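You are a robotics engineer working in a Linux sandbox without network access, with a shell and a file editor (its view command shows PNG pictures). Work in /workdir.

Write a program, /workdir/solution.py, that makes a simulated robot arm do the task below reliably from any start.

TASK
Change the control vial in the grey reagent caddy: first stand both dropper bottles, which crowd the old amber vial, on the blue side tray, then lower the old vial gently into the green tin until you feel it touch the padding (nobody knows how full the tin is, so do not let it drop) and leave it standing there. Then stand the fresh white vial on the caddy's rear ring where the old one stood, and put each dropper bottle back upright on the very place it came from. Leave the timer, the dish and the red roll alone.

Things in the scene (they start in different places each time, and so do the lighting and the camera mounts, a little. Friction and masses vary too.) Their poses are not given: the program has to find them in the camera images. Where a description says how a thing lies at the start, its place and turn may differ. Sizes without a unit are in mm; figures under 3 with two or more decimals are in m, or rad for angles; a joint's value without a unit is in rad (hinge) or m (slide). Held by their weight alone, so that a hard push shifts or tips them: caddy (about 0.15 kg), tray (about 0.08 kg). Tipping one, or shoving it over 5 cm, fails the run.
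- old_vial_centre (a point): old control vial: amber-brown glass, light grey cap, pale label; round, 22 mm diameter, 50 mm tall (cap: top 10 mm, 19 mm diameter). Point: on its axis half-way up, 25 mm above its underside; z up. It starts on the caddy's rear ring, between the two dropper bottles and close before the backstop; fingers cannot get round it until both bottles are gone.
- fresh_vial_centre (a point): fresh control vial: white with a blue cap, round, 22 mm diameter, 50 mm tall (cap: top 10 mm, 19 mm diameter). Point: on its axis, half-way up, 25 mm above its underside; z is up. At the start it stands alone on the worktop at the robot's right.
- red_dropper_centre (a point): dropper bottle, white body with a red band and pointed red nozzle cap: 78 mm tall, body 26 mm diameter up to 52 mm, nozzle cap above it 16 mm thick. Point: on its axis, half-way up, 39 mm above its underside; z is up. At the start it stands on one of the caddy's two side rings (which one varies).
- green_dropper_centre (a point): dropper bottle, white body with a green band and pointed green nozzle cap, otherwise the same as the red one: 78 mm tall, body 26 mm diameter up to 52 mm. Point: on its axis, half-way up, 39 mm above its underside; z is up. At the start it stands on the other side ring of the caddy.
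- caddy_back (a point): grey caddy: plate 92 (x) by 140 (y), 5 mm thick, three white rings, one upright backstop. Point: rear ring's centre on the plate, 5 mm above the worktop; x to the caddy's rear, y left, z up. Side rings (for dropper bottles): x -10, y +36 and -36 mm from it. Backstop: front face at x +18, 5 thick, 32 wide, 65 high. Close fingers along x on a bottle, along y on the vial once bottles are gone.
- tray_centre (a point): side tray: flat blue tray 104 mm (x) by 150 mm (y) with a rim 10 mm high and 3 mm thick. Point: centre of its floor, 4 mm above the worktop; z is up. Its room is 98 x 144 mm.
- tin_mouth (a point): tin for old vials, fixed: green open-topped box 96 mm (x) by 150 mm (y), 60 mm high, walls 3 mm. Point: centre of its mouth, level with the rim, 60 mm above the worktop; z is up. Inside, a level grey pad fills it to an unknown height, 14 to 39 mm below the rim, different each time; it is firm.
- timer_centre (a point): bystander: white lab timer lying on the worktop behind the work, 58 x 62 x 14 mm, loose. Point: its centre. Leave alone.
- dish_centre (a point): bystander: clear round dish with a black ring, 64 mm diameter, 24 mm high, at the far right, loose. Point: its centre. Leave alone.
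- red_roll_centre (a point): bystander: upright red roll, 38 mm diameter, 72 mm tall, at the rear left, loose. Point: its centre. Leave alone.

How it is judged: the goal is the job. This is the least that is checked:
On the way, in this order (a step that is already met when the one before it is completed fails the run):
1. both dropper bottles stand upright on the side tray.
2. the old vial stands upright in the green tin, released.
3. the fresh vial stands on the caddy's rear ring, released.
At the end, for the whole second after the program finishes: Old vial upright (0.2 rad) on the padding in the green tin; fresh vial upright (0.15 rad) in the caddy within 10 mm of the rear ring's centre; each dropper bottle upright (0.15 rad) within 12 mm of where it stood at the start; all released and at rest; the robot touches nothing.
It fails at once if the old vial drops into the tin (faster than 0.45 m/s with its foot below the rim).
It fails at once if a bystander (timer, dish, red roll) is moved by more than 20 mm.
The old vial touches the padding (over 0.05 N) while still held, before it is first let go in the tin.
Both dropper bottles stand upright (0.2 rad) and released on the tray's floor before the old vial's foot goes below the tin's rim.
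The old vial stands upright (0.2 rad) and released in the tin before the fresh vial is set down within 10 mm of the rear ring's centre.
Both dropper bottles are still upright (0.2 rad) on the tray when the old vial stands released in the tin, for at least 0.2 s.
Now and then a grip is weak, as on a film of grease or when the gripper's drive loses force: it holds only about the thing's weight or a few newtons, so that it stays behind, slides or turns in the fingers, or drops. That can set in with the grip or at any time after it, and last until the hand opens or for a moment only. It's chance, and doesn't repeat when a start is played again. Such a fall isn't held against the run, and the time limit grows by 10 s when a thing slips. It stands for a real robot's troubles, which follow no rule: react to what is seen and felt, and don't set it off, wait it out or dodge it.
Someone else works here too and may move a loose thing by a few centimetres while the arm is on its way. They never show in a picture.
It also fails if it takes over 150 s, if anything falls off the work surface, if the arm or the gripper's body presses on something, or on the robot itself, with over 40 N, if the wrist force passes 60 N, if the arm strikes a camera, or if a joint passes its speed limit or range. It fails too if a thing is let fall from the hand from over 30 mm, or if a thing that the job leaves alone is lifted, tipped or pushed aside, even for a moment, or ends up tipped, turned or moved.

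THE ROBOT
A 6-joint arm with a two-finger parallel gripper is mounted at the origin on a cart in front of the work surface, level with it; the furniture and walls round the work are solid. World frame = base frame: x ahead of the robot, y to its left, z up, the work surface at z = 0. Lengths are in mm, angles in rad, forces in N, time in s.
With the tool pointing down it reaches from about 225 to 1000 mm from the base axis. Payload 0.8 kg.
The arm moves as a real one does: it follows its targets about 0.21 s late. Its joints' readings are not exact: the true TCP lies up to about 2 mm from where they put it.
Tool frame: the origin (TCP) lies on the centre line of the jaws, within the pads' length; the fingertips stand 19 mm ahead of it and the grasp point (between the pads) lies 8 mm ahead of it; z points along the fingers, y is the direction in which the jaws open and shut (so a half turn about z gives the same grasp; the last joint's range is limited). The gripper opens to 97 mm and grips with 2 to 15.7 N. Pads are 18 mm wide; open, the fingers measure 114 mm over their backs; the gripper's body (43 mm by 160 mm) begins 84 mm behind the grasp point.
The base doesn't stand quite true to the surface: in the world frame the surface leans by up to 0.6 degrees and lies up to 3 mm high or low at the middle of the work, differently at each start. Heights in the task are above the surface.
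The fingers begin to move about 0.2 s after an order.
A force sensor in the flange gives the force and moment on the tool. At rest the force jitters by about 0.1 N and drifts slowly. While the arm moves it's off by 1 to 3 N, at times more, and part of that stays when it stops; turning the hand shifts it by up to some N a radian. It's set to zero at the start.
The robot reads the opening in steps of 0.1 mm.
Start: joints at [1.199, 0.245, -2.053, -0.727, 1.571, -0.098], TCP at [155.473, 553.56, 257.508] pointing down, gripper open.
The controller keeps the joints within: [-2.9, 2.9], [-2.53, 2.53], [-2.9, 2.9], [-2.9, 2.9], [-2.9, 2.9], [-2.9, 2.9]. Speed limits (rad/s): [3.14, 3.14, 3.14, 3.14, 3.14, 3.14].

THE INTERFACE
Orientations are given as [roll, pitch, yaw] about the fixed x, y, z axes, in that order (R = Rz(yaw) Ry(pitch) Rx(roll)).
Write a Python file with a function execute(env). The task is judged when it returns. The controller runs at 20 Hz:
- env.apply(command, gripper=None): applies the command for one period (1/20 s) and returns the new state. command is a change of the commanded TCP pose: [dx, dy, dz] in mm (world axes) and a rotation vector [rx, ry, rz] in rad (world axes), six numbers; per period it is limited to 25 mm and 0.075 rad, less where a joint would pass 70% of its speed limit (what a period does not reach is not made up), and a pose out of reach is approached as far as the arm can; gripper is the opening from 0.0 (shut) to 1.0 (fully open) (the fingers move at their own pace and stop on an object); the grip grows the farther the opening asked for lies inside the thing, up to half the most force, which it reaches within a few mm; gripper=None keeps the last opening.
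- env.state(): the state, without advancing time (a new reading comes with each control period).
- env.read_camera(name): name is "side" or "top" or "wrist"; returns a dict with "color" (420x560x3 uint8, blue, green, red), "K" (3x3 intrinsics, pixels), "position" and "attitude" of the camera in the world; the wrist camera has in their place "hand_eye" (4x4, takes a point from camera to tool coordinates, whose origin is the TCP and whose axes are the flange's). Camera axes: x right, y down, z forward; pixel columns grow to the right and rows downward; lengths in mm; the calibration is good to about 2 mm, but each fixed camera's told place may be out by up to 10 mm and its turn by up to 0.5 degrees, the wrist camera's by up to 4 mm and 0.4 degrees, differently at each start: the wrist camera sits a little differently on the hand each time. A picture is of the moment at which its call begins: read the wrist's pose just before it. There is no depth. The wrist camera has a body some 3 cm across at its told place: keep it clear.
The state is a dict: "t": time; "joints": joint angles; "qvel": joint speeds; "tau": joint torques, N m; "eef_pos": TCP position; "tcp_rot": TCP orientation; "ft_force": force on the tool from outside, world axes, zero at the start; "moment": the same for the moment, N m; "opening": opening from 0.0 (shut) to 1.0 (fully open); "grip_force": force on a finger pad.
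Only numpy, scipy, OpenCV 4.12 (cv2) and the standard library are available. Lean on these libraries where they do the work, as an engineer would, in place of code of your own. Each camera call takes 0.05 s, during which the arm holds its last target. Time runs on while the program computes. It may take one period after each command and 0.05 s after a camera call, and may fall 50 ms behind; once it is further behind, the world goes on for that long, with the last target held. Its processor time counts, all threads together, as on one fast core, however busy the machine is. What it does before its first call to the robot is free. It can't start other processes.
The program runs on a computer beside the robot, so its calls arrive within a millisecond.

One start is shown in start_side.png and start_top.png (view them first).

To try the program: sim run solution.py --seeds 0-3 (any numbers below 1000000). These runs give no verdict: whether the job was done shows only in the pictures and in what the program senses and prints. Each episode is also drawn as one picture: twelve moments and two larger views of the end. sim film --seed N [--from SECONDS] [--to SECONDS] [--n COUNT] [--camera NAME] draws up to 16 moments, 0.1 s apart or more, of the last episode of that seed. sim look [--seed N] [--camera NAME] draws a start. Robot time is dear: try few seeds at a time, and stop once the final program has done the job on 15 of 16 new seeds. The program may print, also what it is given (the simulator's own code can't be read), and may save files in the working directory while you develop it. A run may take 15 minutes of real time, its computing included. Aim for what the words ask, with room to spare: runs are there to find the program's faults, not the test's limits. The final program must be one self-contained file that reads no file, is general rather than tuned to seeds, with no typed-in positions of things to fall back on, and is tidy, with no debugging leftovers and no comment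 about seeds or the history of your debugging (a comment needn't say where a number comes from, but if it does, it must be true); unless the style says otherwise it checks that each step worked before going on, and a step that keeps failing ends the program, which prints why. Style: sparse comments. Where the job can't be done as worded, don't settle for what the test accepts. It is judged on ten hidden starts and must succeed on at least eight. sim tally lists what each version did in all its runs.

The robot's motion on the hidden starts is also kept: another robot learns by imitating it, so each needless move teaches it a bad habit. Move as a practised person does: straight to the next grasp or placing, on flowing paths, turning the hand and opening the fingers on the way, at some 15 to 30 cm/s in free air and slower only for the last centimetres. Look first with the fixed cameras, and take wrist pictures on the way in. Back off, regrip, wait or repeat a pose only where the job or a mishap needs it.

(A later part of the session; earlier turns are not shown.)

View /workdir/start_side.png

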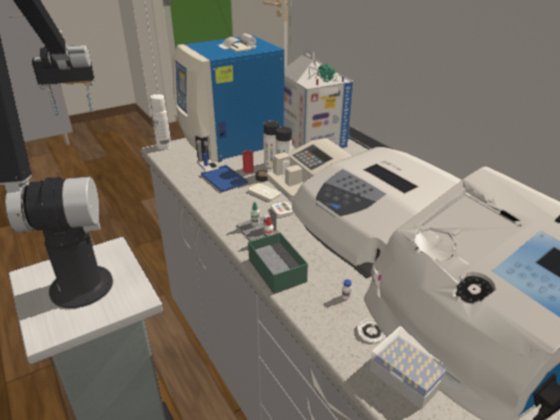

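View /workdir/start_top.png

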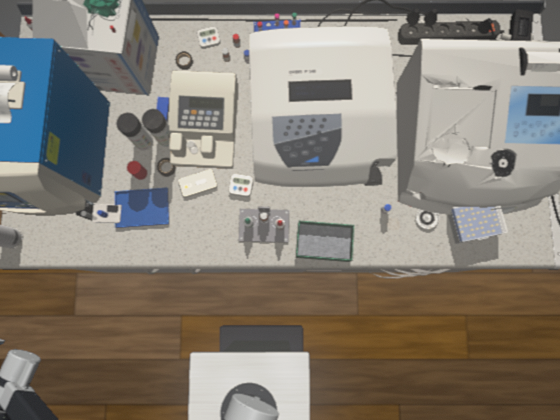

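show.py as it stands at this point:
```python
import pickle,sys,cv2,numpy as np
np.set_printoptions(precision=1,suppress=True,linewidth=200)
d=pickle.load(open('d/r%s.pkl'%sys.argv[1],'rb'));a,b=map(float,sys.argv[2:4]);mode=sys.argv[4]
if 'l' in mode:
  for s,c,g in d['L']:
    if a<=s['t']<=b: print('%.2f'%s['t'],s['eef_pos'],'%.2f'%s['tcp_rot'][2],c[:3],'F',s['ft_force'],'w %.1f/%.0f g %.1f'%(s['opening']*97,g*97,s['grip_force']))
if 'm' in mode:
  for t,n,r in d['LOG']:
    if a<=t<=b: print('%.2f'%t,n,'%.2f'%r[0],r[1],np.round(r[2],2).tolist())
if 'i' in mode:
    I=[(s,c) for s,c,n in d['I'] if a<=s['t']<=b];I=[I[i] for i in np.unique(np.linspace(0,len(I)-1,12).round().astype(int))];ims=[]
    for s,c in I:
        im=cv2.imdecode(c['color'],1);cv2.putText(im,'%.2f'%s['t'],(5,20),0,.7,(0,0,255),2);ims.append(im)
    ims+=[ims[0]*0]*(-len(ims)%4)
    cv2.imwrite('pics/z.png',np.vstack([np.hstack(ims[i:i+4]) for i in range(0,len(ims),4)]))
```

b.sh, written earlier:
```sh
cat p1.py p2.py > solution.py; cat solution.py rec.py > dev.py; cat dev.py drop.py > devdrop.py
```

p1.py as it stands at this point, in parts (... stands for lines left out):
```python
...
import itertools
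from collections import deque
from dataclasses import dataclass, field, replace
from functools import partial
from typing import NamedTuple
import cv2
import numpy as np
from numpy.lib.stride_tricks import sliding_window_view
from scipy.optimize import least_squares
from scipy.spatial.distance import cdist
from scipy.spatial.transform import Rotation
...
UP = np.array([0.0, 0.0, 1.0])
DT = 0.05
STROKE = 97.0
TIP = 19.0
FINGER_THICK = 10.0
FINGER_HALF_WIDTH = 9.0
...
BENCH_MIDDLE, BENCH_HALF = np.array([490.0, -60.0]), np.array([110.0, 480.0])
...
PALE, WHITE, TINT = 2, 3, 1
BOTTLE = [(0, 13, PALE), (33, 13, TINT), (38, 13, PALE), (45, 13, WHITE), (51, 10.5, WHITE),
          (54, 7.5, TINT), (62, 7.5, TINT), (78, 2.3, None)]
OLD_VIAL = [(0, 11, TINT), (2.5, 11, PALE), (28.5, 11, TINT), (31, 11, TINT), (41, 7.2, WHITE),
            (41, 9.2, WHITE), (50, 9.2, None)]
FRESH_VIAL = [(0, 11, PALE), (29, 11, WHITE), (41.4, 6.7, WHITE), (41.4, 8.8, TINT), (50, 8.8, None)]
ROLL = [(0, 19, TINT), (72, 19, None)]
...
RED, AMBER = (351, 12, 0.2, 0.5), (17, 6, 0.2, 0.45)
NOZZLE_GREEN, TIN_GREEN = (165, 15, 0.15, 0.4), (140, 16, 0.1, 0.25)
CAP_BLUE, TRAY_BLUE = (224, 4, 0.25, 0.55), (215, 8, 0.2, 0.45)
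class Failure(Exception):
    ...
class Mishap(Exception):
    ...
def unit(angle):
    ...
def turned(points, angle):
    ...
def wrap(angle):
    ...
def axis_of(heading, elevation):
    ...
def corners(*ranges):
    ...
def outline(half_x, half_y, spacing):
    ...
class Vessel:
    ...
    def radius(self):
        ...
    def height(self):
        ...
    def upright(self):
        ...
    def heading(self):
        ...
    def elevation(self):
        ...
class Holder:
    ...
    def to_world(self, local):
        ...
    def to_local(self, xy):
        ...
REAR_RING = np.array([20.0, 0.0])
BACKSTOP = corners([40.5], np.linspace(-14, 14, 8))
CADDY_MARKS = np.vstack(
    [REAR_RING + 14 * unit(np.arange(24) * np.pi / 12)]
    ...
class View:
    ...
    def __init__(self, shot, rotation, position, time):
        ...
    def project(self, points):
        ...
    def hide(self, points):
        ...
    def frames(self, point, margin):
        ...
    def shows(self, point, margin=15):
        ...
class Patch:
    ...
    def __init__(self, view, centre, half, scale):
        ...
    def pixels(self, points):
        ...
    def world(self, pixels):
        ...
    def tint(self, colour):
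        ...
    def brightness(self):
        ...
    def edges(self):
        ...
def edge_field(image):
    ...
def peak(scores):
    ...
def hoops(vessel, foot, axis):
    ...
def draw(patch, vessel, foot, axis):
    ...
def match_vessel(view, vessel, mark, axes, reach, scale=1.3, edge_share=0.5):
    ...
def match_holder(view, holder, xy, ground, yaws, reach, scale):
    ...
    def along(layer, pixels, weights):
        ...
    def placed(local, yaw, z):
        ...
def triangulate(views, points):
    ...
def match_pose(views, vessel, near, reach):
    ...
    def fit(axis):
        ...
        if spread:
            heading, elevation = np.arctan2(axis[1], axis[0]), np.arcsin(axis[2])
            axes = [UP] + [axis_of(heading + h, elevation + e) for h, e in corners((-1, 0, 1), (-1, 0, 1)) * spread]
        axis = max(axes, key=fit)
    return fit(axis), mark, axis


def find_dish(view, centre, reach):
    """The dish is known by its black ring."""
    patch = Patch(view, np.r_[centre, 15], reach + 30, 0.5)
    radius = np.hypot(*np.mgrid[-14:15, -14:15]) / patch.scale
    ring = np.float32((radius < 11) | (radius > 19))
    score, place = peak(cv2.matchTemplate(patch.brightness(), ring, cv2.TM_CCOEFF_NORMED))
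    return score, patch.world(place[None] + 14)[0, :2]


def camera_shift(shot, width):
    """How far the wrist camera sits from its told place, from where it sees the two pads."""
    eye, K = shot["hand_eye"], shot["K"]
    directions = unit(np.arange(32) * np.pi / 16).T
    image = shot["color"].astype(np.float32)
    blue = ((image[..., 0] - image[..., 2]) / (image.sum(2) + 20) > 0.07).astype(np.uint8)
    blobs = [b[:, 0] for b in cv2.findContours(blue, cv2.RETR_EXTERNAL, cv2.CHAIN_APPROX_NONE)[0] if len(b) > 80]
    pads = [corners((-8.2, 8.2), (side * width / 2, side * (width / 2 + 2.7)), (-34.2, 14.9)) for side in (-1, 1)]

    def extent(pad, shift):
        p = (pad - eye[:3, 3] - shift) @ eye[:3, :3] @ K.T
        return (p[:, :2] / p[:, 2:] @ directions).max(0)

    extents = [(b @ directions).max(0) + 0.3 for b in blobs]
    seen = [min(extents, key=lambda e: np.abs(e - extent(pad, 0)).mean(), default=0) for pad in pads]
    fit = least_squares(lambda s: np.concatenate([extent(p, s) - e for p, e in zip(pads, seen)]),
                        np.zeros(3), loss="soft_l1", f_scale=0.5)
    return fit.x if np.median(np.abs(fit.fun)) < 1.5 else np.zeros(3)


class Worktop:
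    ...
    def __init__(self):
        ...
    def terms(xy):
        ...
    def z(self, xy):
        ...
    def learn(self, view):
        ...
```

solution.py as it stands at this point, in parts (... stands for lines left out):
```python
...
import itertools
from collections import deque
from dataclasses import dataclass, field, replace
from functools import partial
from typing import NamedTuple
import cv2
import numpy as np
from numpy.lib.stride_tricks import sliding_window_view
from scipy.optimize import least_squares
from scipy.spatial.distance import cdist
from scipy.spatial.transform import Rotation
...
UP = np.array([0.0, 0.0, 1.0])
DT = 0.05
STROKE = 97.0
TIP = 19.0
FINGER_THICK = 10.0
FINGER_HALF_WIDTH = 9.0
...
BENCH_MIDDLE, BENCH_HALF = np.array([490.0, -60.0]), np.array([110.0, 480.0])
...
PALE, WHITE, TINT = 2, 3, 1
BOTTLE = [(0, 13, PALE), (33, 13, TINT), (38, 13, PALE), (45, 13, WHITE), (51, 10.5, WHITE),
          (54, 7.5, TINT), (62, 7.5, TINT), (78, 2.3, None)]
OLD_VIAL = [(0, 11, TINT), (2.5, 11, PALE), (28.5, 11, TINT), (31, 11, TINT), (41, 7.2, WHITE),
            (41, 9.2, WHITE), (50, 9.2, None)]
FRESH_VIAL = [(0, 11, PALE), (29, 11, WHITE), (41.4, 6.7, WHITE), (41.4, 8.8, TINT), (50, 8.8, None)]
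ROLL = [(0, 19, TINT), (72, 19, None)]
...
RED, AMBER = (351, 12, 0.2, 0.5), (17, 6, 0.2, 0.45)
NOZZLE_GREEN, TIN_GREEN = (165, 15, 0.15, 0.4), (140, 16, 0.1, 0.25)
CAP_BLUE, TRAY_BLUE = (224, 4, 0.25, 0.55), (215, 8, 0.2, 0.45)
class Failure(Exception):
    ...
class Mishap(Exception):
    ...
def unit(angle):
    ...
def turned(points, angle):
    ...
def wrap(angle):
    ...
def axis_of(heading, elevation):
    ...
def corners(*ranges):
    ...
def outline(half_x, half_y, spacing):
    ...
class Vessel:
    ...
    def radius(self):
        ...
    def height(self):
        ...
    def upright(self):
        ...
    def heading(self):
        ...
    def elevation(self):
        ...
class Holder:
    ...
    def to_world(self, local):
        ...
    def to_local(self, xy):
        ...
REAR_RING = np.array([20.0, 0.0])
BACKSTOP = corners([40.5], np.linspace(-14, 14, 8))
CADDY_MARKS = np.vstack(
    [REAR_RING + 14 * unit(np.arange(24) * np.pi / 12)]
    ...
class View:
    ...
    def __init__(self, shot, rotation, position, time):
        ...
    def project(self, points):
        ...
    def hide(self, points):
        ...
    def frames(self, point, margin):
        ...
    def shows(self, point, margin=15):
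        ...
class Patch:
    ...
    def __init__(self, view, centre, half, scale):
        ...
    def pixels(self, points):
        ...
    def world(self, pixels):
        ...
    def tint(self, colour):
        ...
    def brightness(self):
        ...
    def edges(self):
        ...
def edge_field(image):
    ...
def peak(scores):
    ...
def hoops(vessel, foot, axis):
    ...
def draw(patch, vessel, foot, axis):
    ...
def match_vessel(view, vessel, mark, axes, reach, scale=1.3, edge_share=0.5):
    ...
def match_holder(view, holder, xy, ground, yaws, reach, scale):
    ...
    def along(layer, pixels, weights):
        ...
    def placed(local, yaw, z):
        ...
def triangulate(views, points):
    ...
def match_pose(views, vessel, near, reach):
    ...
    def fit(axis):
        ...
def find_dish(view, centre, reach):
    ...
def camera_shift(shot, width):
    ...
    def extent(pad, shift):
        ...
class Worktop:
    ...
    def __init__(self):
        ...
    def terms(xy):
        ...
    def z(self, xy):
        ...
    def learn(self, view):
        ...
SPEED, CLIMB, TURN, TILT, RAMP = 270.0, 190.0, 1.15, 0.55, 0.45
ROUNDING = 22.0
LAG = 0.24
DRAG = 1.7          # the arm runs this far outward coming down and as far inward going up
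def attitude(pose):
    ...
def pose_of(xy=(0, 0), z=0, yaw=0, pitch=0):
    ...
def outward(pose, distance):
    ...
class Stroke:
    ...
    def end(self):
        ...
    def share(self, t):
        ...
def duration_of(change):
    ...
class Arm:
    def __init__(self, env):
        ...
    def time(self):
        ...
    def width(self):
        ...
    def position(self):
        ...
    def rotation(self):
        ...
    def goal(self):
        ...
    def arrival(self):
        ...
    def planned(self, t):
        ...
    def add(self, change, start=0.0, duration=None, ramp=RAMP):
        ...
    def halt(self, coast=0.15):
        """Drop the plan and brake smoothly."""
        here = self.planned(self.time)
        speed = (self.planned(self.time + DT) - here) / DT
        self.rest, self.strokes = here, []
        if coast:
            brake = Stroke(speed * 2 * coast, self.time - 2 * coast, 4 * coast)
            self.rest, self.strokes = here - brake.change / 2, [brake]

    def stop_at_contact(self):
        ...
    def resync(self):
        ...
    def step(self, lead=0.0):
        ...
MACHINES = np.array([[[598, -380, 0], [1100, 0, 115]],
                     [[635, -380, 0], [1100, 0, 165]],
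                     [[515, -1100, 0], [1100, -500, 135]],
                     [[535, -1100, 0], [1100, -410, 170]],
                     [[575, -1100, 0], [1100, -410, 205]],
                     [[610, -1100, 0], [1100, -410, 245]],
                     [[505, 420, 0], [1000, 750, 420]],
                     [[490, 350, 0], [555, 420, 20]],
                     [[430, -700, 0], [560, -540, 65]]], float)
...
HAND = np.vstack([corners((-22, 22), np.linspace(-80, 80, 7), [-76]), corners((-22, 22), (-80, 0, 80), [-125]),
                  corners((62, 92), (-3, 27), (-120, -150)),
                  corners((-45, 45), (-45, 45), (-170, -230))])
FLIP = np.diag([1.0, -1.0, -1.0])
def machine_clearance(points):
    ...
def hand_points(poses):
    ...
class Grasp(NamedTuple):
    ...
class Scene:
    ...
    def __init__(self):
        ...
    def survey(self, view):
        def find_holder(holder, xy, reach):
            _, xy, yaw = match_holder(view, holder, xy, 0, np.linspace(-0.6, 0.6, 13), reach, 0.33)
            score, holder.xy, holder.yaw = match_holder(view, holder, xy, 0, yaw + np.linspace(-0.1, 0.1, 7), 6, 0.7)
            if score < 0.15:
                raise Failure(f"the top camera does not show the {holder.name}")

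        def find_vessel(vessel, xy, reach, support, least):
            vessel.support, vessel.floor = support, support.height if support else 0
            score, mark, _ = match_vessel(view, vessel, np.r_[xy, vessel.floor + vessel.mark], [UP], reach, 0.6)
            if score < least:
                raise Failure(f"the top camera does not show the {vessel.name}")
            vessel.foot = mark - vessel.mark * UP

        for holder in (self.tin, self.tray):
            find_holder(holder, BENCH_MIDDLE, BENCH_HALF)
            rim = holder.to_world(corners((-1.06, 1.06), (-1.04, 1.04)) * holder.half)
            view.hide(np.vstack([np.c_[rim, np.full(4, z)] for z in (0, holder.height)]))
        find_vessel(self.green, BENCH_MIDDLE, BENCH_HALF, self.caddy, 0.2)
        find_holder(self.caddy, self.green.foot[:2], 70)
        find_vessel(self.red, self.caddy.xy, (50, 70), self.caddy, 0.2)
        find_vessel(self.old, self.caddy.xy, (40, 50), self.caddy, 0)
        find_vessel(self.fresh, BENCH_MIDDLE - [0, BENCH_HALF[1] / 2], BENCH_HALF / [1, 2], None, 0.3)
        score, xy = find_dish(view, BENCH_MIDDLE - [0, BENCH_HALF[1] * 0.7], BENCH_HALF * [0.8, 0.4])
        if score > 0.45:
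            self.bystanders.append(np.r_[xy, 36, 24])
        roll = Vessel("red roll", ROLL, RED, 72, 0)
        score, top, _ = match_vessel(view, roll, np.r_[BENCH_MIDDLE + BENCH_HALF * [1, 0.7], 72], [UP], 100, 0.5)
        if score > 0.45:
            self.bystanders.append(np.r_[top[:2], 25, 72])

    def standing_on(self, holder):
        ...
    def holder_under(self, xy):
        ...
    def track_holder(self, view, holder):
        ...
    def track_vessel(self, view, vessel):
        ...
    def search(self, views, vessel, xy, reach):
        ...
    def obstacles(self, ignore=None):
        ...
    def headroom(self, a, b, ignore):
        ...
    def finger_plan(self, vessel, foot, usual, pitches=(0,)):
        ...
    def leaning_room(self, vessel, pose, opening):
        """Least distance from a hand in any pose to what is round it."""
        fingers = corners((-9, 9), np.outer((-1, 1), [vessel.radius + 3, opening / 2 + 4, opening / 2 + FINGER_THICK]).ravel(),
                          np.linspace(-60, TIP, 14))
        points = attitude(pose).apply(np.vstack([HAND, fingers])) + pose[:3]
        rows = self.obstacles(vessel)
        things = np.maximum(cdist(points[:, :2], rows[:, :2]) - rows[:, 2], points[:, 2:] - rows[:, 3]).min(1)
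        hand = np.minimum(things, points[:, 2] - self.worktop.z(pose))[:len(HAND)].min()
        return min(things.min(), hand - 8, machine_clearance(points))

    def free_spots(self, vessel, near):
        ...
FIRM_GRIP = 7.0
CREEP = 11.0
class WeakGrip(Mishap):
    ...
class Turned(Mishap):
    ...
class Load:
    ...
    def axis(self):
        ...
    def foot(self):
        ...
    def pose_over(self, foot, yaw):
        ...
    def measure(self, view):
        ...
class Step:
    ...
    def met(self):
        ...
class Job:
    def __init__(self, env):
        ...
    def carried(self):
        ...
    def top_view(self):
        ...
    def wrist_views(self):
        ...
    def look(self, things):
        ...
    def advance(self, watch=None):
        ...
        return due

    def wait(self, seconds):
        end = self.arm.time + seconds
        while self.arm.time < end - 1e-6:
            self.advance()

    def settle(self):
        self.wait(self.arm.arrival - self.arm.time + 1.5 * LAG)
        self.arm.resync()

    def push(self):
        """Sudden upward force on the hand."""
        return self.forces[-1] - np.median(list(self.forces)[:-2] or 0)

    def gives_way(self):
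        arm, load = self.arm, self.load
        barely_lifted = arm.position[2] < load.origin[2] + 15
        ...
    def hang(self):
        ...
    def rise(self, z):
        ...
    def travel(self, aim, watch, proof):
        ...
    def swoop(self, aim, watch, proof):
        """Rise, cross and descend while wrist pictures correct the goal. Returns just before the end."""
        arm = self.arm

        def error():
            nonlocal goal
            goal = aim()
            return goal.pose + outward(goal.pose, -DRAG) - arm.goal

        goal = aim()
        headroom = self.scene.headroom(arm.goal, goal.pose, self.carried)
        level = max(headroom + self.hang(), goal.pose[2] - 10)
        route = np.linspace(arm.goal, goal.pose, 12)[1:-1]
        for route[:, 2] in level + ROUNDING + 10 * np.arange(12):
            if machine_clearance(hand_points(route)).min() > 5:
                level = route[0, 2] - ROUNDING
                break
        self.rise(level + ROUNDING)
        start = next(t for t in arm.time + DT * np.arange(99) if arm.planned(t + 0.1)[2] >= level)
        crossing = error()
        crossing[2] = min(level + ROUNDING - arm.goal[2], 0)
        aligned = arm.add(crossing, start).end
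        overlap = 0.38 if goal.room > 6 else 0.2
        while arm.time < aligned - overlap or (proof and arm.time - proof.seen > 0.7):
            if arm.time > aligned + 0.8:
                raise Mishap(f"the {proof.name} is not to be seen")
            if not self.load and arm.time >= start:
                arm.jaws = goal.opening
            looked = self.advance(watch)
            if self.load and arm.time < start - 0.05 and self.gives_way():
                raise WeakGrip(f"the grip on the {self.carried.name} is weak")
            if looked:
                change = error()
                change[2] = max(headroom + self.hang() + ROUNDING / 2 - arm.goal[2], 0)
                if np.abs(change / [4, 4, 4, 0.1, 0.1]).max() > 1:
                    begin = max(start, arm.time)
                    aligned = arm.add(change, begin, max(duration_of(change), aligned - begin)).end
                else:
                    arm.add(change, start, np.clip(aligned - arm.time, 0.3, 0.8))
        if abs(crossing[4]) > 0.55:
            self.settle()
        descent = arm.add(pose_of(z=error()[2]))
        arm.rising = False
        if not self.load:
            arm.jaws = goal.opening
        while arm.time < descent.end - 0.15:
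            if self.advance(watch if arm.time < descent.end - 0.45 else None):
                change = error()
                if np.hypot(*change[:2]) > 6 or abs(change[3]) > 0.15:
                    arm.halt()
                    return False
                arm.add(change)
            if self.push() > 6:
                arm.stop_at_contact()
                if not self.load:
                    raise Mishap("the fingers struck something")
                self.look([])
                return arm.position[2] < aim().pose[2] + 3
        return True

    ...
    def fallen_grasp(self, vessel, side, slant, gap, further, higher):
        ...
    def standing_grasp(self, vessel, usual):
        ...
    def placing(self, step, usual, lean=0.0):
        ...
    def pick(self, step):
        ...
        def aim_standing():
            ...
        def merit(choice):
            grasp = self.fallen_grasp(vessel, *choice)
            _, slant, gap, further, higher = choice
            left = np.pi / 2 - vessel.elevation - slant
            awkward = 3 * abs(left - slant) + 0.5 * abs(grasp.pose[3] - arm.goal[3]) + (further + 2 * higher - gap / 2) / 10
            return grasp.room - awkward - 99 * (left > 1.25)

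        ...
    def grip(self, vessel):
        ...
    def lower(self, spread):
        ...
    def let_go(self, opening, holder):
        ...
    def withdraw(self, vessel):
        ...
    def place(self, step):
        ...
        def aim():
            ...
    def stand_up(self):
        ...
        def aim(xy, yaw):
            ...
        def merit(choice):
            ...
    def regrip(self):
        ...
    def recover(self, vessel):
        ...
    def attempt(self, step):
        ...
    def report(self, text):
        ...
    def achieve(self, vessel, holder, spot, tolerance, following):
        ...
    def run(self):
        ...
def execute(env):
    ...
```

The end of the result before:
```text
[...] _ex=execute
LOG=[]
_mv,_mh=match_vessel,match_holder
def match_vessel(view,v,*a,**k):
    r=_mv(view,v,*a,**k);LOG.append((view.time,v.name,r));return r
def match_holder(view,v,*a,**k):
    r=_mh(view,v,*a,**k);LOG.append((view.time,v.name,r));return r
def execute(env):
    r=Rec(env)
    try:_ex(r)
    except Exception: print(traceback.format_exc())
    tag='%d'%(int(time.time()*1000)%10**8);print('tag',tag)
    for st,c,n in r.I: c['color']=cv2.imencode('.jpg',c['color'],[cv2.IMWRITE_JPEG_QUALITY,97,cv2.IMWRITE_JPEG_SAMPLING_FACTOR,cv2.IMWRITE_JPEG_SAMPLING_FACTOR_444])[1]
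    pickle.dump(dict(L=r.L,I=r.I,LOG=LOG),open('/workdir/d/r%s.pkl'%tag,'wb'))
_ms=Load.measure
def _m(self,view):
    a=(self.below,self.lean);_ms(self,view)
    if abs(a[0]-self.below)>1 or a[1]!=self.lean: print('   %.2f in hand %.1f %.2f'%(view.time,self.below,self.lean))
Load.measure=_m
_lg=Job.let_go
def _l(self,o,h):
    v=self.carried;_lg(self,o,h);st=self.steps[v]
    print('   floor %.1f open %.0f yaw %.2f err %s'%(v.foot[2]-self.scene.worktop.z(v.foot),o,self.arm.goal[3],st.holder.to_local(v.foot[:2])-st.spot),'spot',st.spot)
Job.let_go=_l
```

```bash
cd /workdir && cat > ov.py <<'E'
import pickle,glob,os,numpy as np
from solution import turned
np.set_printoptions(precision=1,suppress=True,linewidth=200)
for f in sorted(glob.glob('d/r*.pkl'),key=os.path.getmtime)[-32:]:
    L=pickle.load(open(f,'rb'))['LOG']
    t0=L[0][0]
    top=[r for t,n,r in L if t==t0 and n=='old vial']; cad=[r for t,n,r in L if t==t0 and n=='caddy']
    w=[(t,r) for t,n,r in L if t>t0 and n=='old vial' and r[0]>0.42]
    cw=[(t,r) for t,n,r in L if t>t0 and n=='caddy' and r[0]>0.31]
    if not(top and w and cw): continue
    c=cad[-1]; cc=cw[min(2,len(cw)-1)][1]
    print(f,'top %.2f'%top[0][0],turned(top[0][1][:2]-c[1],-c[2]),'wrist t %.1f'%w[0][0],turned(w[0][1][1][:2]-cc[1],-cc[2]))
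E
python3 ov.py; sim tally | tail -30
```

```text
d/r28433815.pkl top 0.31 [20.5 -2.5] wrist t 2.2 [21.  -4.7]
d/r28736545.pkl top 0.42 [20.9  1.3] wrist t 2.0 [19.3 -1. ]
d/r28757623.pkl top 0.13 [20.2 -0.2] wrist t 3.0 [20.1 -0.2]
d/r28757709.pkl top 0.30 [20.3 -0.2] wrist t 3.2 [20.1 -0.6]
d/r28759439.pkl top 0.11 [16.2  0. ] wrist t 3.0 [16.6 -0.4]
d/r28850732.pkl top 0.27 [19.9 -0.1] wrist t 4.0 [20.6  0.2]
d/r28858721.pkl top 0.42 [-21.1  14.7] wrist t 3.7 [-21.1  15.3]
d/r28921860.pkl top 0.37 [-17.3 -13.5] wrist t 2.5 [-18.4 -14. ]
d/r28941867.pkl top 0.25 [16.7  3.5] wrist t 4.0 [20.   0.1]
d/r29232390.pkl top 0.29 [18.9  0.3] wrist t 3.5 [19.8 -0.2]
d/r29262983.pkl top 0.56 [19.5  0.5] wrist t 2.0 [20.5  0.1]
d/r29283168.pkl top 0.41 [20.7  0.7] wrist t 2.0 [19.4 -0.2]
d/r29840339.pkl top 0.29 [18.9  0.3] wrist t 3.5 [19.7 -0. ]
d/r29857169.pkl top 0.56 [19.5  0.5] wrist t 2.0 [19.8 -0.2]
d/r29885069.pkl top 0.19 [-21.9   3.9] wrist t 3.0 [-21.1   2.6]
d/r29892195.pkl top 0.17 [-8.4  3.5] wrist t 3.2 [-8.6  0.7]
d/r29926505.pkl top 0.29 [18.9  0.3] wrist t 3.5 [19.7 -0. ]
d/r29952639.pkl top 0.56 [19.5  0.5] wrist t 2.0 [19.8 -0.2]
d/r29993243.pkl top 0.17 [-8.4  3.5] wrist t 3.2 [-8.6  0.7]
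d/r30024370.pkl top 0.19 [-21.9   3.9] wrist t 3.0 [-21.    2.7]
d/r30164178.pkl top 0.29 [18.9  0.3] wrist t 3.5 [19.7 -0.1]
d/r30191929.pkl top 0.56 [19.5  0.5] wrist t 2.0 [19.8 -0.1]
d/r30249049.pkl top 0.36 [ 19.7 -35. ] wrist t 3.5 [ 19.7 -38.1]
d/r30367137.pkl top 0.17 [-8.4  3.5] wrist t 3.2 [-8.7  0.9]
d/r30534134.pkl top 0.29 [18.9  0.3] wrist t 3.5 [19.7 -0.2]
d/r30635294.pkl top 0.33 [-18.7   9.8] wrist t 3.0 [-18.3  10.5]
d/r30640847.pkl top 0.23 [  2.8 -38.9] wrist t 10.4 [20.1 -2.9]
d/r30700229.pkl top 0.48 [20.4 -1.3] wrist t 2.2 [21.9 -2. ]
d/r30706533.pkl top 0.51 [-18.1  -4.5] wrist t 1.7 [-17.9  -6.2]
d/r30740935.pkl top 0.05 [-9.4 49.2] wrist t 20.4 [23.4 -7.3]
d/r30776288.pkl top 0.39 [-19.   13.9] wrist t 3.0 [-19.2  13.6]
d/r30789020.pkl top 0.43 [19.8  0.9] wrist t 2.5 [20.6 -1.1]
version 1, cap.py: 8 runs, on seeds 0-7; peak wrist force 0 N, highest fall 0 mm, largest shift of a thing to be left alone 0 mm
version 2, survey.py: 3 runs, on seeds 8-10; peak wrist force 0 N, highest fall 0 mm, largest shift of a thing to be left alone 0 mm
version 3, dev.py: 2 runs, on seeds 0-1; peak wrist force 15 N, highest fall 0 mm, largest shift of a thing to be left alone 346 mm
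version 4, dev.py: 4 runs, on seeds 0-3; peak wrist force 14 N, highest fall 0 mm, largest shift of a thing to be left alone 250 mm
version 5, dev.py: 8 runs, on seeds 3-10; peak wrist force 14 N, highest fall 0 mm, largest shift of a thing to be left alone 2 mm
version 6, devdrop.py: 4 runs, on seeds 11-14; peak wrist force 41 N, highest fall 61 mm, largest shift of a thing to be left alone 380 mm
version 7, devdrop.py: 8 runs, on seeds 11-12,14-15; peak wrist force 15 N, highest fall 121 mm, largest shift of a thing to be left alone 380 mm
version 8, devdrop.py: 4 runs, on seeds 12,14-16; peak wrist force 18 N, highest fall 80 mm, largest shift of a thing to be left alone 241 mm
version 9, devdrop.py: 1 runs, on seeds 12; peak wrist force 10 N, highest fall 36 mm, largest shift of a thing to be left alone 1 mm
version 10, dev.py: 7 runs, on seeds 17-23; peak wrist force 14 N, highest fall 0 mm, largest shift of a thing to be left alone 2 mm
The program as it stands hasn't run.
```

```bash
cd /workdir && cat ih.py | head -30; python3 show.py 30640847 0 11 m | grep -i "old vial"; python3 show.py 30740935 0 21 m | grep -i "old vial" | head -30
```

```text
from solution import *
import pickle,sys,glob
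def load(tag):
    d=pickle.load(open('d/r%s.pkl'%tag,'rb'))
    for s,c,n in d['I']: c['color']=cv2.imdecode(c['color'],1)
    d['shift']=camera_shift(d['I'][1][1],97);return d
def inner(d,t):
    s,c,n=min(d['I'],key=lambda i:abs(i[0]['t']-t));e=c['hand_eye']
    v=View(c,FLIP@e[:3,:3],FLIP@(e[:3,3]+d['shift']),t);w=s['opening']*97
    for side in (-1, 1): v.hide(corners((-9, 9), side * (w / 2 + np.array([0.5, 11])), (-TIP, 60)))
    return v
if __name__=='__main__':
  S=Scene();out=[]
  for tag,ts in (('28387772',(6,12.5,19.5,29.6)),('28433815',(5,12,18,26.5))):
    d=load(tag);row=[]
    for t,v in zip(ts,S.vessels):
        w=inner(d,t);foot=np.array([0,0,-v.grip-TIP-2.]);sc,m,_=match_vessel(w,v,foot+v.mark*UP,[UP],6,2);foot=m-v.mark*UP;print(sc,foot)
        im=cv2.resize(w.image[215:355,215:300],None,fx=6,fy=6,interpolation=cv2.INTER_CUBIC)
        for r in hoops(v,foot,UP):
            for p in (w.project(r)-[215,215]+.5)*6: cv2.circle(im,tuple(int(a) for a in p),2,(0,255,255),-1)
        row.append(im)
    out.append(np.hstack(row))
  cv2.imwrite('pics/z.png',np.vstack(out))
0.00 old vial 0.23 [ 480.5 -118.1   50. ] [0.0, 0.0, 1.0]
3.21 old vial 0.32 [ 485.9 -125.    54. ] [0.0, 0.0, 1.0]
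10.36 old vial 0.59 [510.2 -90.8  53.3] [0.0, 0.0, 1.0]
10.61 old vial 0.74 [511.9 -88.8  53.5] [0.0, 0.0, 1.0]
10.86 old vial 0.76 [512.  -88.8  53.5] [0.0, 0.0, 1.0]
0.00 old vial 0.05 [462.  -24.5  50. ] [0.0, 0.0, 1.0]
2.48 old vial 0.18 [449.4 -37.   52.6] [0.0, 0.0, 1.0]
2.73 old vial 0.25 [467.7 -82.1  52.7] [0.0, 0.0, 1.0]
2.98 old vial 0.22 [449.4 -35.7  53.6] [0.0, 0.0, 1.0]
3.23 old vial 0.19 [466.6 -82.1  53.7] [0.0, 0.0, 1.0]
3.48 old vial 0.20 [467.2 -82.1  53.7] [0.0, 0.0, 1.0]
11.13 old vial 0.23 [469.3 -82.1  53.4] [0.0, 0.0, 1.0]
11.38 old vial 0.23 [451.4 -36.5  53.4] [0.0, 0.0, 1.0]
11.63 old vial 0.23 [469.3 -82.1  53.4] [0.0, 0.0, 1.0]
18.28 old vial 0.23 [468.8 -82.1  53.3] [0.0, 0.0, 1.0]
18.53 old vial 0.22 [468.9 -82.1  53.3] [0.0, 0.0, 1.0]
18.78 old vial 0.22 [468.9 -82.1  53.3] [0.0, 0.0, 1.0]
19.03 old vial 0.21 [468.9 -82.1  53.3] [0.0, 0.0, 1.0]
20.43 old vial 0.57 [471.1 -98.8  35. ] [-0.0, -0.54, 0.84]
20.43 old vial 0.54 [ 471.3 -100.8   35. ] [-0.0, -0.54, 0.84]
20.43 old vial 0.72 [469.7 -90.8  55. ] [0.0, 0.0, 1.0]
20.43 old vial 0.10 [468.5 -89.8  55. ] [0.88, 0.0, -0.48]
20.43 old vial 0.11 [471.8 -90.8  55. ] [1.0, 0.0, 0.0]
20.43 old vial 0.17 [470.8 -89.8  55. ] [0.88, 0.0, 0.48]
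20.43 old vial 0.32 [471.8 -89.8  55. ] [0.54, 0.0, 0.84]
20.43 old vial 0.10 [467.8 -89.8  55. ] [0.81, 0.34, -0.48]
20.43 old vial 0.09 [471.8 -89.8  55. ] [0.92, 0.38, 0.0]
20.43 old vial 0.13 [470.5 -89.8  55. ] [0.81, 0.34, 0.48]
20.43 old vial 0.23 [470.8 -89.8  55. ] [0.5, 0.21, 0.84]
20.43 old vial 0.03 [467.8 -89.8  55. ] [0.62, 0.62, -0.48]
20.43 old vial 0.04 [469.2 -89.8  55. ] [0.71, 0.71, 0.0]
20.43 old vial 0.15 [470.9 -89.8  55. ] [0.62, 0.62, 0.48]
20.43 old vial 0.23 [470.6 -89.8  55. ] [0.38, 0.38, 0.84]
20.43 old vial 0.00 [468.8 -91.8  55. ] [0.34, 0.81, -0.48]
20.43 old vial 0.00 [470.8 -89.8  55. ] [0.38, 0.92, 0.0]
```

```bash
cd /workdir && python3 - <<'E'
s=open('p2.py').read()
s=s.replace('''        find_vessel(self.old, self.caddy.xy, (40, 50), self.caddy, 0)
''','''        for bottle in (self.red, self.green):
            view.hide(hoops(bottle, bottle.foot, UP).reshape(-1, 3))
        find_vessel(self.old, self.caddy.xy, (40, 50), self.caddy, 0)
''')
open('p2.py','w').write(s)
E
sh b.sh; cat > ov2.py <<'E'
import pickle,glob,os,numpy as np,solution as S,cv2
from solution import *
np.set_printoptions(precision=1,suppress=True,linewidth=200)
mv=S.match_vessel;got={}
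def m(view,v,*a,**k):
    r=mv(view,v,*a,**k);got[v.name]=r;return r
S.match_vessel=m
seen=set();ims=[]
for f in sorted(glob.glob('d/r*.pkl'),key=os.path.getmtime)[-40:]:
    d=pickle.load(open(f,'rb'));L=d['LOG'];t0=L[0][0]
    top=[r for t,n,r in L if t==t0 and n=='old vial']
    w=[(t,r) for t,n,r in L if t>t0 and n=='old vial' and r[0]>0.42 and r[2][2]>.99]
    cw=[(t,r) for t,n,r in L if t>t0 and n=='caddy' and r[0]>0.31]
    if not(top and w and cw) or round(top[0][0],3) in seen: continue
    seen.add(round(top[0][0],3))
    c=d['I'][0][1];c['color']=cv2.imdecode(c['color'],1)
    v=View(c,Rotation.from_euler('xyz',c['attitude']).as_matrix(),c['position'],0)
    sc=Scene();sc.survey(v);cc=cw[min(2,len(cw)-1)][1]
    a=sc.caddy.to_local(sc.old.foot[:2]);b=turned(w[0][1][1][:2]-cc[1],-cc[2])
    print(f,'%.2f -> %.2f'%(top[0][0],got['old vial'][0]),a,b,'err %.1f'%np.linalg.norm(a-b))
    if f[3:11] in('30640847','30740935','28759439'):
        p=v.project(np.r_[sc.caddy.xy,30]).astype(int);ims.append(cv2.resize(v.image[p[1]-45:p[1]+45,p[0]-45:p[0]+45],None,fx=5,fy=5,interpolation=cv2.INTER_CUBIC))
cv2.imwrite('pics/z.png',np.hstack(ims))
E
python3 ov2.py
```

View /workdir/pics/z.png

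```text
d/r28059860.pkl 0.48 -> 0.54 [20.1 -0.2] [20.1 -1.2] err 0.9
d/r28067489.pkl 0.22 -> 0.32 [-5.   1.7] [-4.6 -0.2] err 1.9
d/r28370310.pkl 0.42 -> 0.46 [20.4  1.5] [19.7 -1.5] err 3.1
d/r28433815.pkl 0.31 -> 0.36 [20.1 -2. ] [21.  -4.7] err 2.8
d/r28736545.pkl 0.42 -> 0.46 [20.4  1.5] [19.3 -1. ] err 2.7
d/r28757623.pkl 0.13 -> 0.24 [20.2  0.1] [20.1 -0.2] err 0.3
d/r28757709.pkl 0.30 -> 0.36 [20.2 -0.1] [20.1 -0.6] err 0.5
d/r28759439.pkl 0.11 -> 0.19 [16.   0.4] [16.6 -0.4] err 1.0
d/r28850732.pkl 0.27 -> 0.37 [19.8 -0.1] [20.6  0.2] err 0.8
d/r28858721.pkl 0.42 -> 0.49 [-21.   14.8] [-21.1  15.3] err 0.5
d/r28921860.pkl 0.37 -> 0.43 [-17.9 -13.3] [-18.4 -14. ] err 0.9
d/r28941867.pkl 0.25 -> 0.32 [16.8  3.5] [20.   0.1] err 4.6
d/r29232390.pkl 0.29 -> 0.27 [18.9  0.2] [19.8 -0.2] err 1.1
d/r29262983.pkl 0.56 -> 0.55 [19.8  0.7] [20.5  0.1] err 0.9
d/r29283168.pkl 0.41 -> 0.40 [20.8  0.7] [19.4 -0.2] err 1.6
d/r29885069.pkl 0.19 -> 0.17 [-21.8   4. ] [-21.1   2.6] err 1.6
d/r29892195.pkl 0.17 -> 0.14 [-8.2  2.9] [-8.6  0.7] err 2.2
d/r30249049.pkl 0.36 -> 0.33 [ 19.6 -34.8] [ 19.7 -38.1] err 3.3
d/r30635294.pkl 0.33 -> 0.29 [-18.7   9.9] [-18.3  10.5] err 0.7
d/r30640847.pkl 0.23 -> 0.15 [19.4  0.5] [20.1 -2.9] err 3.4
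d/r30700229.pkl 0.48 -> 0.47 [20.4 -1.2] [21.9 -2. ] err 1.7
d/r30706533.pkl 0.51 -> 0.48 [-18.1  -4.6] [-17.9  -6.2] err 1.7
d/r30740935.pkl 0.05 -> 0.00 [0. 0.] [17.2 -0.3] err 17.2
d/r30776288.pkl 0.39 -> 0.36 [-18.9  13.9] [-19.2  13.6] err 0.4
d/r30789020.pkl 0.43 -> 0.41 [19.8  0.9] [20.6 -1.1] err 2.2
```

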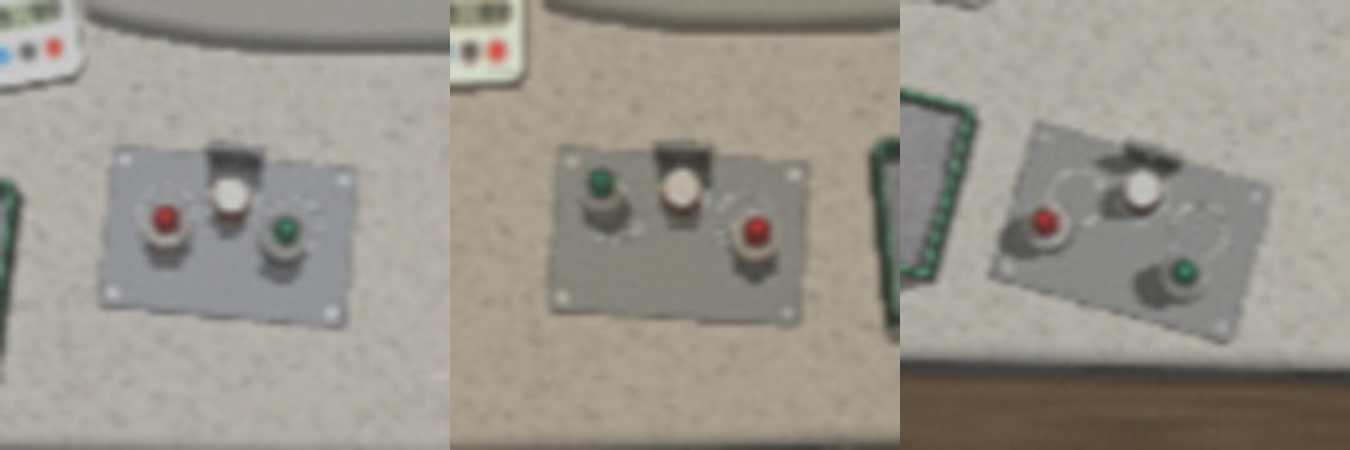

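```bash
cd /workdir && python3 - <<'E'
s=open('p1.py').read()
a=s.index('def find_dish');b=s.index('def camera_shift')
s=s[:a]+'''def match_circles(view, centre, reach, dark, size):
    """Best score and place of a light round pattern that is dark between two radii."""
    patch = Patch(view, centre, np.add(reach, size), 14 / size)
    radius = np.hypot(*np.mgrid[-14:15, -14:15]) / patch.scale
    pattern = np.float32((radius < dark[0]) | (radius > dark[1]))
    scores = cv2.matchTemplate(patch.brightness(), pattern, cv2.TM_CCOEFF_NORMED)
    score, place = peak(scores * patch.free[14:-14, 14:-14])
    return score, patch.world(place[None] + 14)[0]


'''+s[b:]
open('p1.py','w').write(s)
s=open('p2.py').read()
s=s.replace('''        for bottle in (self.red, self.green):
            view.hide(hoops(bottle, bottle.foot, UP).reshape(-1, 3))
        find_vessel(self.old, self.caddy.xy, (40, 50), self.caddy, 0)
''','''        for bottle in (self.red, self.green):
            view.hide(hoops(bottle, bottle.foot, UP).reshape(-1, 3))
        # From above the old vial shows little but its pale cap.
        self.old.support, self.old.floor = self.caddy, self.caddy.height
        score, cap = match_circles(view, np.r_[self.caddy.xy, self.old.floor + self.old.height], (35, 50), (9, 99), 14)
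        if score < 0.4:
            raise Failure("the top camera does not show the old vial")
        self.old.foot = cap - self.old.height * UP
''')
s=s.replace('''        score, xy = find_dish(view, BENCH_MIDDLE - [0, BENCH_HALF[1] * 0.7], BENCH_HALF * [0.8, 0.4])
        if score > 0.45:
            self.bystanders.append(np.r_[xy, 36, 24])
''','''        far_right = np.r_[BENCH_MIDDLE - [0, BENCH_HALF[1] * 0.7], 15]
        score, dish = match_circles(view, far_right, BENCH_HALF * [0.8, 0.4], (11, 19), 28)
        if score > 0.45:
            self.bystanders.append(np.r_[dish[:2], 36, 24])
''')
s=s.replace("def find_vessel(vessel, xy, reach, support, least)","def find_vessel(vessel, xy, reach, support, least)")
open('p2.py','w').write(s)
s=open('ov2.py').read()
s=s.replace("S.match_vessel=m\n","mc=S.match_circles\ndef m2(*a):\n    r=mc(*a);got[a[-1]]=r;return r\nS.match_circles=m2\n").replace("got['old vial'][0])","got[14][0]),'dish %.2f'%got[28][0],got[28][1]")
open('ov2.py','w').write(s)
E
sh b.sh; sed -i 's/\[-40:\]/[-80:]/' ov2.py; python3 ov2.py
```

```text
d/r28059860.pkl 0.48 -> 0.75 dish 0.83 [ 502.3 -493.3   15. ] [20.  -1.1] [20.1 -1.2] err 0.1
d/r28067489.pkl 0.22 -> 0.76 dish 0.76 [ 527.5 -480.    15. ] [-4.8  1.8] [-4.6 -0.2] err 2.0
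d/r28370310.pkl 0.42 -> 0.62 dish 0.74 [ 522.5 -506.1   15. ] [20.4  2.5] [19.7 -1.5] err 4.1
d/r28433815.pkl 0.31 -> 0.64 dish 0.84 [ 520.8 -490.1   15. ] [20.6 -1.2] [21.  -4.7] err 3.5
d/r28736545.pkl 0.42 -> 0.62 dish 0.74 [ 522.5 -506.1   15. ] [20.4  2.5] [19.3 -1. ] err 3.7
d/r28757623.pkl 0.13 -> 0.69 dish 0.75 [ 506.2 -502.5   15. ] [20.5  1.1] [20.1 -0.2] err 1.4
d/r28757709.pkl 0.30 -> 0.72 dish 0.85 [ 492.3 -517.    15. ] [20.1 -0.7] [20.1 -0.6] err 0.1
d/r28759439.pkl 0.11 -> 0.75 dish 0.87 [ 494.6 -476.3   15. ] [16.8  0.5] [16.6 -0.4] err 0.9
d/r28850732.pkl 0.27 -> 0.72 dish 0.89 [ 476.2 -495.6   15. ] [20.2 -1. ] [20.6  0.2] err 1.3
d/r28858721.pkl 0.42 -> 0.67 dish 0.86 [ 446.4 -462.7   15. ] [-20.8  13.3] [-21.1  15.3] err 2.0
d/r28921860.pkl 0.37 -> 0.55 dish 0.86 [ 459.6 -512.3   15. ] [-17.7 -11.1] [-18.4 -14. ] err 3.0
d/r28941867.pkl 0.25 -> 0.66 dish 0.81 [ 528.3 -463.7   15. ] [17.6  4.2] [20.   0.1] err 4.7
d/r29232390.pkl 0.29 -> 0.68 dish 0.63 [ 526.9 -491.1   15. ] [19.3 -0.1] [19.8 -0.2] err 0.6
d/r29262983.pkl 0.56 -> 0.76 dish 0.87 [ 489.2 -484.4   15. ] [19.3 -0.1] [20.5  0.1] err 1.3
d/r29283168.pkl 0.41 -> 0.74 dish 0.85 [ 516.8 -485.9   15. ] [20.1  0.5] [19.4 -0.2] err 1.0
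d/r29885069.pkl 0.19 -> 0.84 dish 0.86 [ 444.5 -419.1   15. ] [-21.3   4.5] [-21.1   2.6] err 1.9
d/r29892195.pkl 0.17 -> 0.60 dish 0.65 [ 524.1 -501.4   15. ] [-8.2  1.7] [-8.6  0.7] err 1.1
d/r30249049.pkl 0.36 -> 0.62 dish 0.75 [ 515.4 -496.9   15. ] [ 21.1 -36.2] [ 19.7 -38.1] err 2.3
d/r30635294.pkl 0.33 -> 0.77 dish 0.80 [ 457.1 -499.7   15. ] [-19.6   9.3] [-18.3  10.5] err 1.7
d/r30640847.pkl 0.23 -> 0.76 dish 0.89 [ 484.1 -493.5   15. ] [20.1 -0.2] [20.1 -2.9] err 2.7
d/r30700229.pkl 0.48 -> 0.70 dish 0.88 [ 473.3 -469.9   15. ] [20.3 -0.4] [21.9 -2. ] err 2.2
d/r30706533.pkl 0.51 -> 0.82 dish 0.70 [ 535.3 -478.1   15. ] [-18.9  -4. ] [-17.9  -6.2] err 2.4
d/r30740935.pkl 0.05 -> 0.75 dish 0.86 [ 458.6 -479.4   15. ] [20.6  0.1] [17.2 -0.3] err 3.4
d/r30776288.pkl 0.39 -> 0.77 dish 0.85 [ 479.8 -523.    15. ] [-18.3  13.6] [-19.2  13.6] err 0.9
d/r30789020.pkl 0.43 -> 0.78 dish 0.86 [ 539.6 -369.2   15. ] [20.5  1.3] [20.6 -1.1] err 2.4
```

```bash
cd /workdir && python3 - <<'E'
s=open('p2.py').read()
s=s.replace('''        # From above the old vial shows little but its pale cap.
        self.old.support, self.old.floor = self.caddy, self.caddy.height
        score, cap = match_circles(view, np.r_[self.caddy.xy, self.old.floor + self.old.height], (35, 50), (9, 99), 14)
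        if score < 0.4:
            raise Failure("the top camera does not show the old vial")
        self.old.foot = cap - self.old.height * UP
''','''        # From above the old vial shows little but its pale cap; the wrist camera has to confirm it.
        self.old.support, self.old.floor = self.caddy, self.caddy.height
        _, cap = match_circles(view, np.r_[self.caddy.xy, self.old.floor + self.old.height], (35, 50), (9, 99), 14)
        self.old.foot = cap - self.old.height * UP
''')
s=s.replace('''        far_right = np.r_[BENCH_MIDDLE - [0, BENCH_HALF[1] * 0.7], 15]
''','''        # The dish is known by its black ring.
        far_right = np.r_[BENCH_MIDDLE - [0, BENCH_HALF[1] * 0.7], 15]
''')
s=s.replace('''        fingers = corners((-9, 9), np.outer((-1, 1), [vessel.radius + 3, opening / 2 + 4, opening / 2 + FINGER_THICK]).ravel(),
                          np.linspace(-60, TIP, 14))
''','''        spread = np.outer((-1, 1), [vessel.radius + 3, opening / 2 + 4, opening / 2 + FINGER_THICK]).ravel()
        fingers = corners((-FINGER_HALF_WIDTH, FINGER_HALF_WIDTH), spread, np.linspace(-60, TIP, 14))
''')
s=s.replace('''            awkward = 3 * abs(left - slant) + 0.5 * abs(grasp.pose[3] - arm.goal[3]) + (further + 2 * higher - gap / 2) / 10
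            return grasp.room - awkward - 99 * (left > 1.25)
''','''            awkward = 3 * abs(left - slant) + 0.5 * abs(grasp.pose[3] - arm.goal[3]) + 99 * (left > 1.25)
            return grasp.room - awkward - (further + 2 * higher - gap / 2) / 10
''')
s=s.replace('''        route = np.linspace(arm.goal, goal.pose, 12)[1:-1]
        for route[:, 2] in level + ROUNDING + 10 * np.arange(12):
            if machine_clearance(hand_points(route)).min() > 5:
                level = route[0, 2] - ROUNDING
                break
''','''        route = np.linspace(arm.goal, goal.pose, 12)[1:-1]
        for height in level + 10 * np.arange(12):
            route[:, 2] = height + ROUNDING
            if machine_clearance(hand_points(route)).min() > 5:
                level = height
                break
''')
s=s.replace('''        """Drop the plan and brake smoothly."""''','''        """Drop the plan and brake smoothly, or at once if coast is zero."""''')
s=s.replace('''    def push(self):
''','''    def push(self):
''')
open('p2.py','w').write(s)
E
sh b.sh; awk 'length>120{print FILENAME":"FNR": "length}' solution.py; python3 -m pyflakes solution.py 2>&1 | head; python3 - <<'E'
import ast,re,collections
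s=open('/workdir/solution.py').read();t=ast.parse(s)
names=collections.Counter(re.findall(r'[A-Za-z_]\w*',s))
for n in ast.walk(t):
    if isinstance(n,(ast.FunctionDef,ast.ClassDef)) and names[n.name]<2: print('unused',n.name)
    if isinstance(n,ast.Name) and isinstance(n.ctx,ast.Store) and names[n.id]<2: print('unused',n.id)
    if isinstance(n,ast.alias) and names[n.name.split('.')[-1]]<2: print('unused',n.name)
for f in ast.walk(t):
    if isinstance(f,ast.FunctionDef):
        st={n.id for n in ast.walk(f) if isinstance(n,ast.Name) and isinstance(n.ctx,ast.Store)}|{a.arg for a in f.args.args}
        ld={n.id for n in ast.walk(f) if isinstance(n,ast.Name) and isinstance(n.ctx,ast.Load)}
        if st-ld-{'_','self'}: print(f.name,st-ld)
E
grep -n "def settle" -A6 solution.py
```

```text
unused execute
889:    def settle(self):
890-        self.wait(self.arm.arrival - self.arm.time + 1.5 * LAG)
891-        self.arm.resync()
892-
893-    def push(self):
894-        """Sudden upward force on the hand."""
895-        return self.forces[-1] - np.median(list(self.forces)[:-2] or 0)
```

```bash
cd /workdir && sim run solution.py --seeds 100-103 2>&1 | tee f1.log
```

```text
seed 100: ran (41.85 s, 0.05 s of it while the program computed)
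  peaks (forces smoothed over 0.04 s; joint_speed as a share of its limit): {'wrist_N': 12.71, 'joint_speed': 0.46}
  printed:
      7.0 s: the green bottle stands at the tray
     13.3 s: the red bottle stands at the tray
     21.2 s: the old vial stands at the tin
     27.8 s: the fresh vial stands at the caddy
     33.8 s: the red bottle stands at the caddy
     39.8 s: the green bottle stands at the caddy
seed 101: ran (46.78 s, 0.07 s of it while the program computed)
  peaks (forces smoothed over 0.04 s; joint_speed as a share of its limit): {'wrist_N': 12.53, 'joint_speed': 0.38}
  printed:
      8.8 s: the red bottle stands at the tray
     15.7 s: the green bottle stands at the tray
     23.8 s: the old vial stands at the tin
     31.7 s: the fresh vial stands at the caddy
     38.2 s: the green bottle stands at the caddy
     44.7 s: the red bottle stands at the caddy
seed 102: ran (43.39 s, 0.09 s of it while the program computed)
  peaks (forces smoothed over 0.04 s; joint_speed as a share of its limit): {'wrist_N': 13.5, 'joint_speed': 0.43}; upsets: ['tray was moved 26 mm at 5.6 s']
  printed:
      8.4 s: the green bottle stands at the tray
     14.7 s: the red bottle stands at the tray
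     20.7 s: the old vial stands at the tin
     29.1 s: the fresh vial stands at the caddy
     34.9 s: the red bottle stands at the caddy
     41.3 s: the green bottle stands at the caddy
seed 103: ran (50.12 s, 0.07 s of it while the program computed)
  peaks (forces smoothed over 0.04 s; joint_speed as a share of its limit): {'wrist_N': 11.49, 'joint_speed': 0.31}; upsets: ['tray was moved 18 mm at 2.0 s']
  printed:
      8.8 s: the green bottle stands at the tray
     16.6 s: the red bottle stands at the tray
     24.6 s: the old vial stands at the tin
     33.2 s: the fresh vial stands at the caddy
     40.5 s: the red bottle stands at the caddy
     48.0 s: the green bottle stands at the caddy
seed 100 drawn, picture: /workdir/pics/film_53_100.png
seed 101 drawn, picture: /workdir/pics/film_53_101.png
seed 102 drawn, picture: /workdir/pics/film_53_102.png
seed 103 drawn, picture: /workdir/pics/film_53_103.png
4 run
```

View /workdir/pics/film_53_100.png

```bash
cd /workdir && sim run solution.py --seeds 104-107 2>&1 | tee f2.log
```

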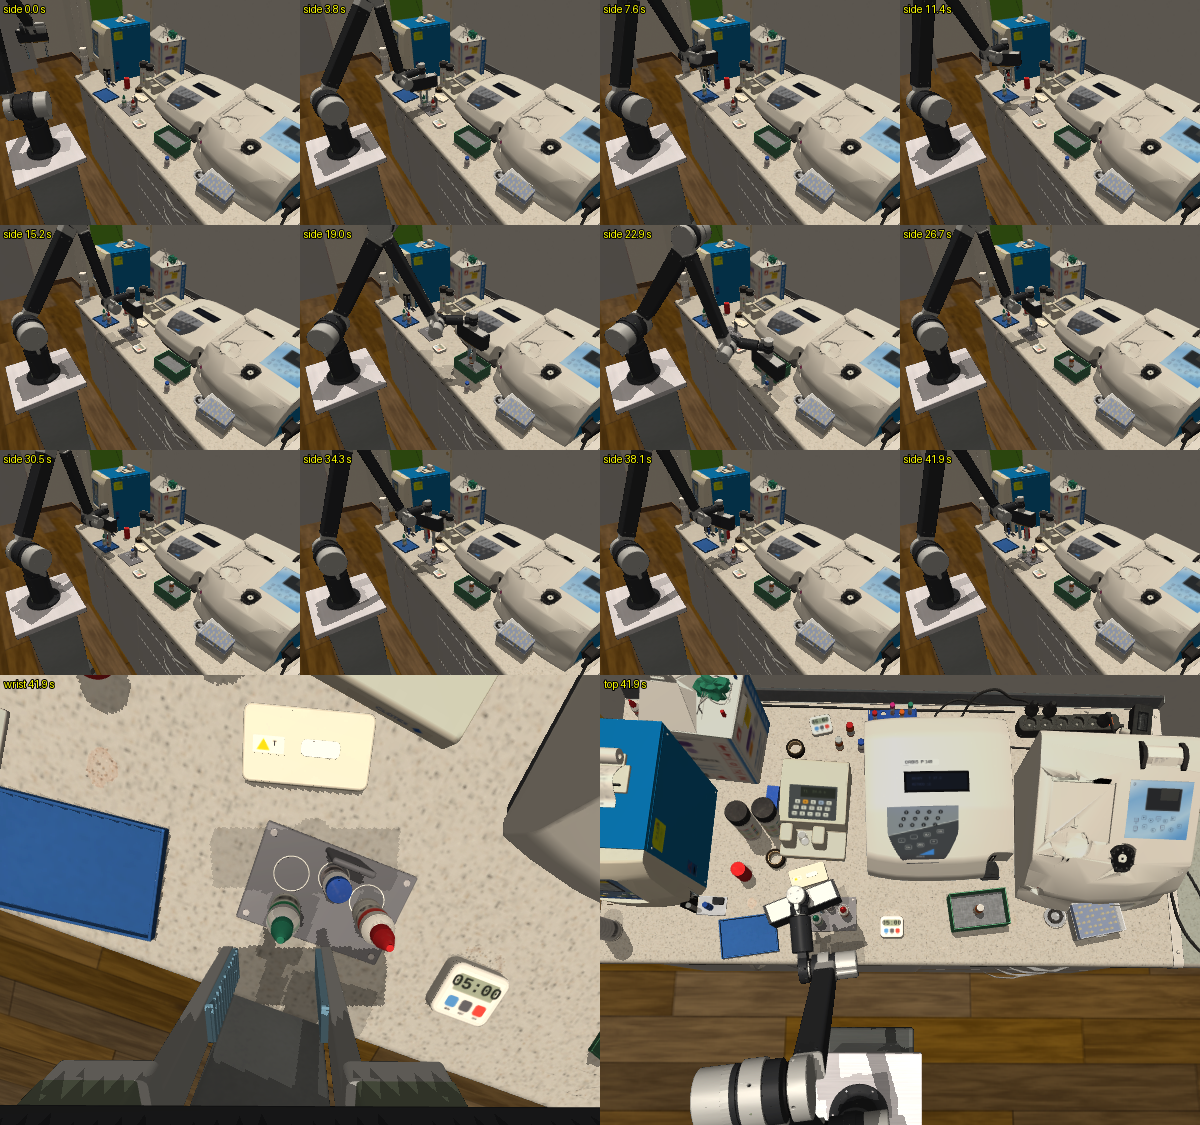

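```text
seed 104: ran (42.93 s, 0.07 s of it while the program computed)
  peaks (forces smoothed over 0.04 s; joint_speed as a share of its limit): {'wrist_N': 13.44, 'joint_speed': 0.56}
  printed:
      8.4 s: the red bottle stands at the tray
     14.5 s: the green bottle stands at the tray
     20.3 s: the old vial stands at the tin
     28.4 s: the fresh vial stands at the caddy
     34.2 s: the green bottle stands at the caddy
     40.9 s: the red bottle stands at the caddy
seed 105: ran (49.84 s, 0.09 s of it while the program computed)
  peaks (forces smoothed over 0.04 s; joint_speed as a share of its limit): {'wrist_N': 13.26, 'joint_speed': 0.3}; upsets: ['tray was moved 29 mm at 5.5 s']
  printed:
      8.3 s: the red bottle stands at the tray
     15.8 s: the green bottle stands at the tray
     23.9 s: the old vial stands at the tin
     26.7 s: the grip on the fresh vial is weak
     32.6 s: the fresh vial stands at the caddy
     39.9 s: the green bottle stands at the caddy
     47.8 s: the red bottle stands at the caddy
seed 106: ran (49.35 s, 0.1 s of it while the program computed)
  peaks (forces smoothed over 0.04 s; joint_speed as a share of its limit): {'wrist_N': 11.33, 'joint_speed': 0.29}
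  printed:
      8.8 s: the red bottle stands at the tray
     16.7 s: the green bottle stands at the tray
     25.2 s: the old vial stands at the tin
     31.6 s: the fresh vial stands at the caddy
     39.3 s: the green bottle stands at the caddy
     47.2 s: the red bottle stands at the caddy
seed 107: ran (45.06 s, 0.11 s of it while the program computed)
  peaks (forces smoothed over 0.04 s; joint_speed as a share of its limit): {'wrist_N': 13.99, 'joint_speed': 0.35}
  printed:
      8.5 s: the green bottle stands at the tray
     15.0 s: the red bottle stands at the tray
     22.0 s: the old vial stands at the tin
     30.4 s: the fresh vial stands at the caddy
     36.6 s: the red bottle stands at the caddy
     43.0 s: the green bottle stands at the caddy
seed 104 drawn, picture: /workdir/pics/film_57_104.png
seed 105 drawn, picture: /workdir/pics/film_57_105.png
seed 106 drawn, picture: /workdir/pics/film_57_106.png
seed 107 drawn, picture: /workdir/pics/film_57_107.png
4 run
```

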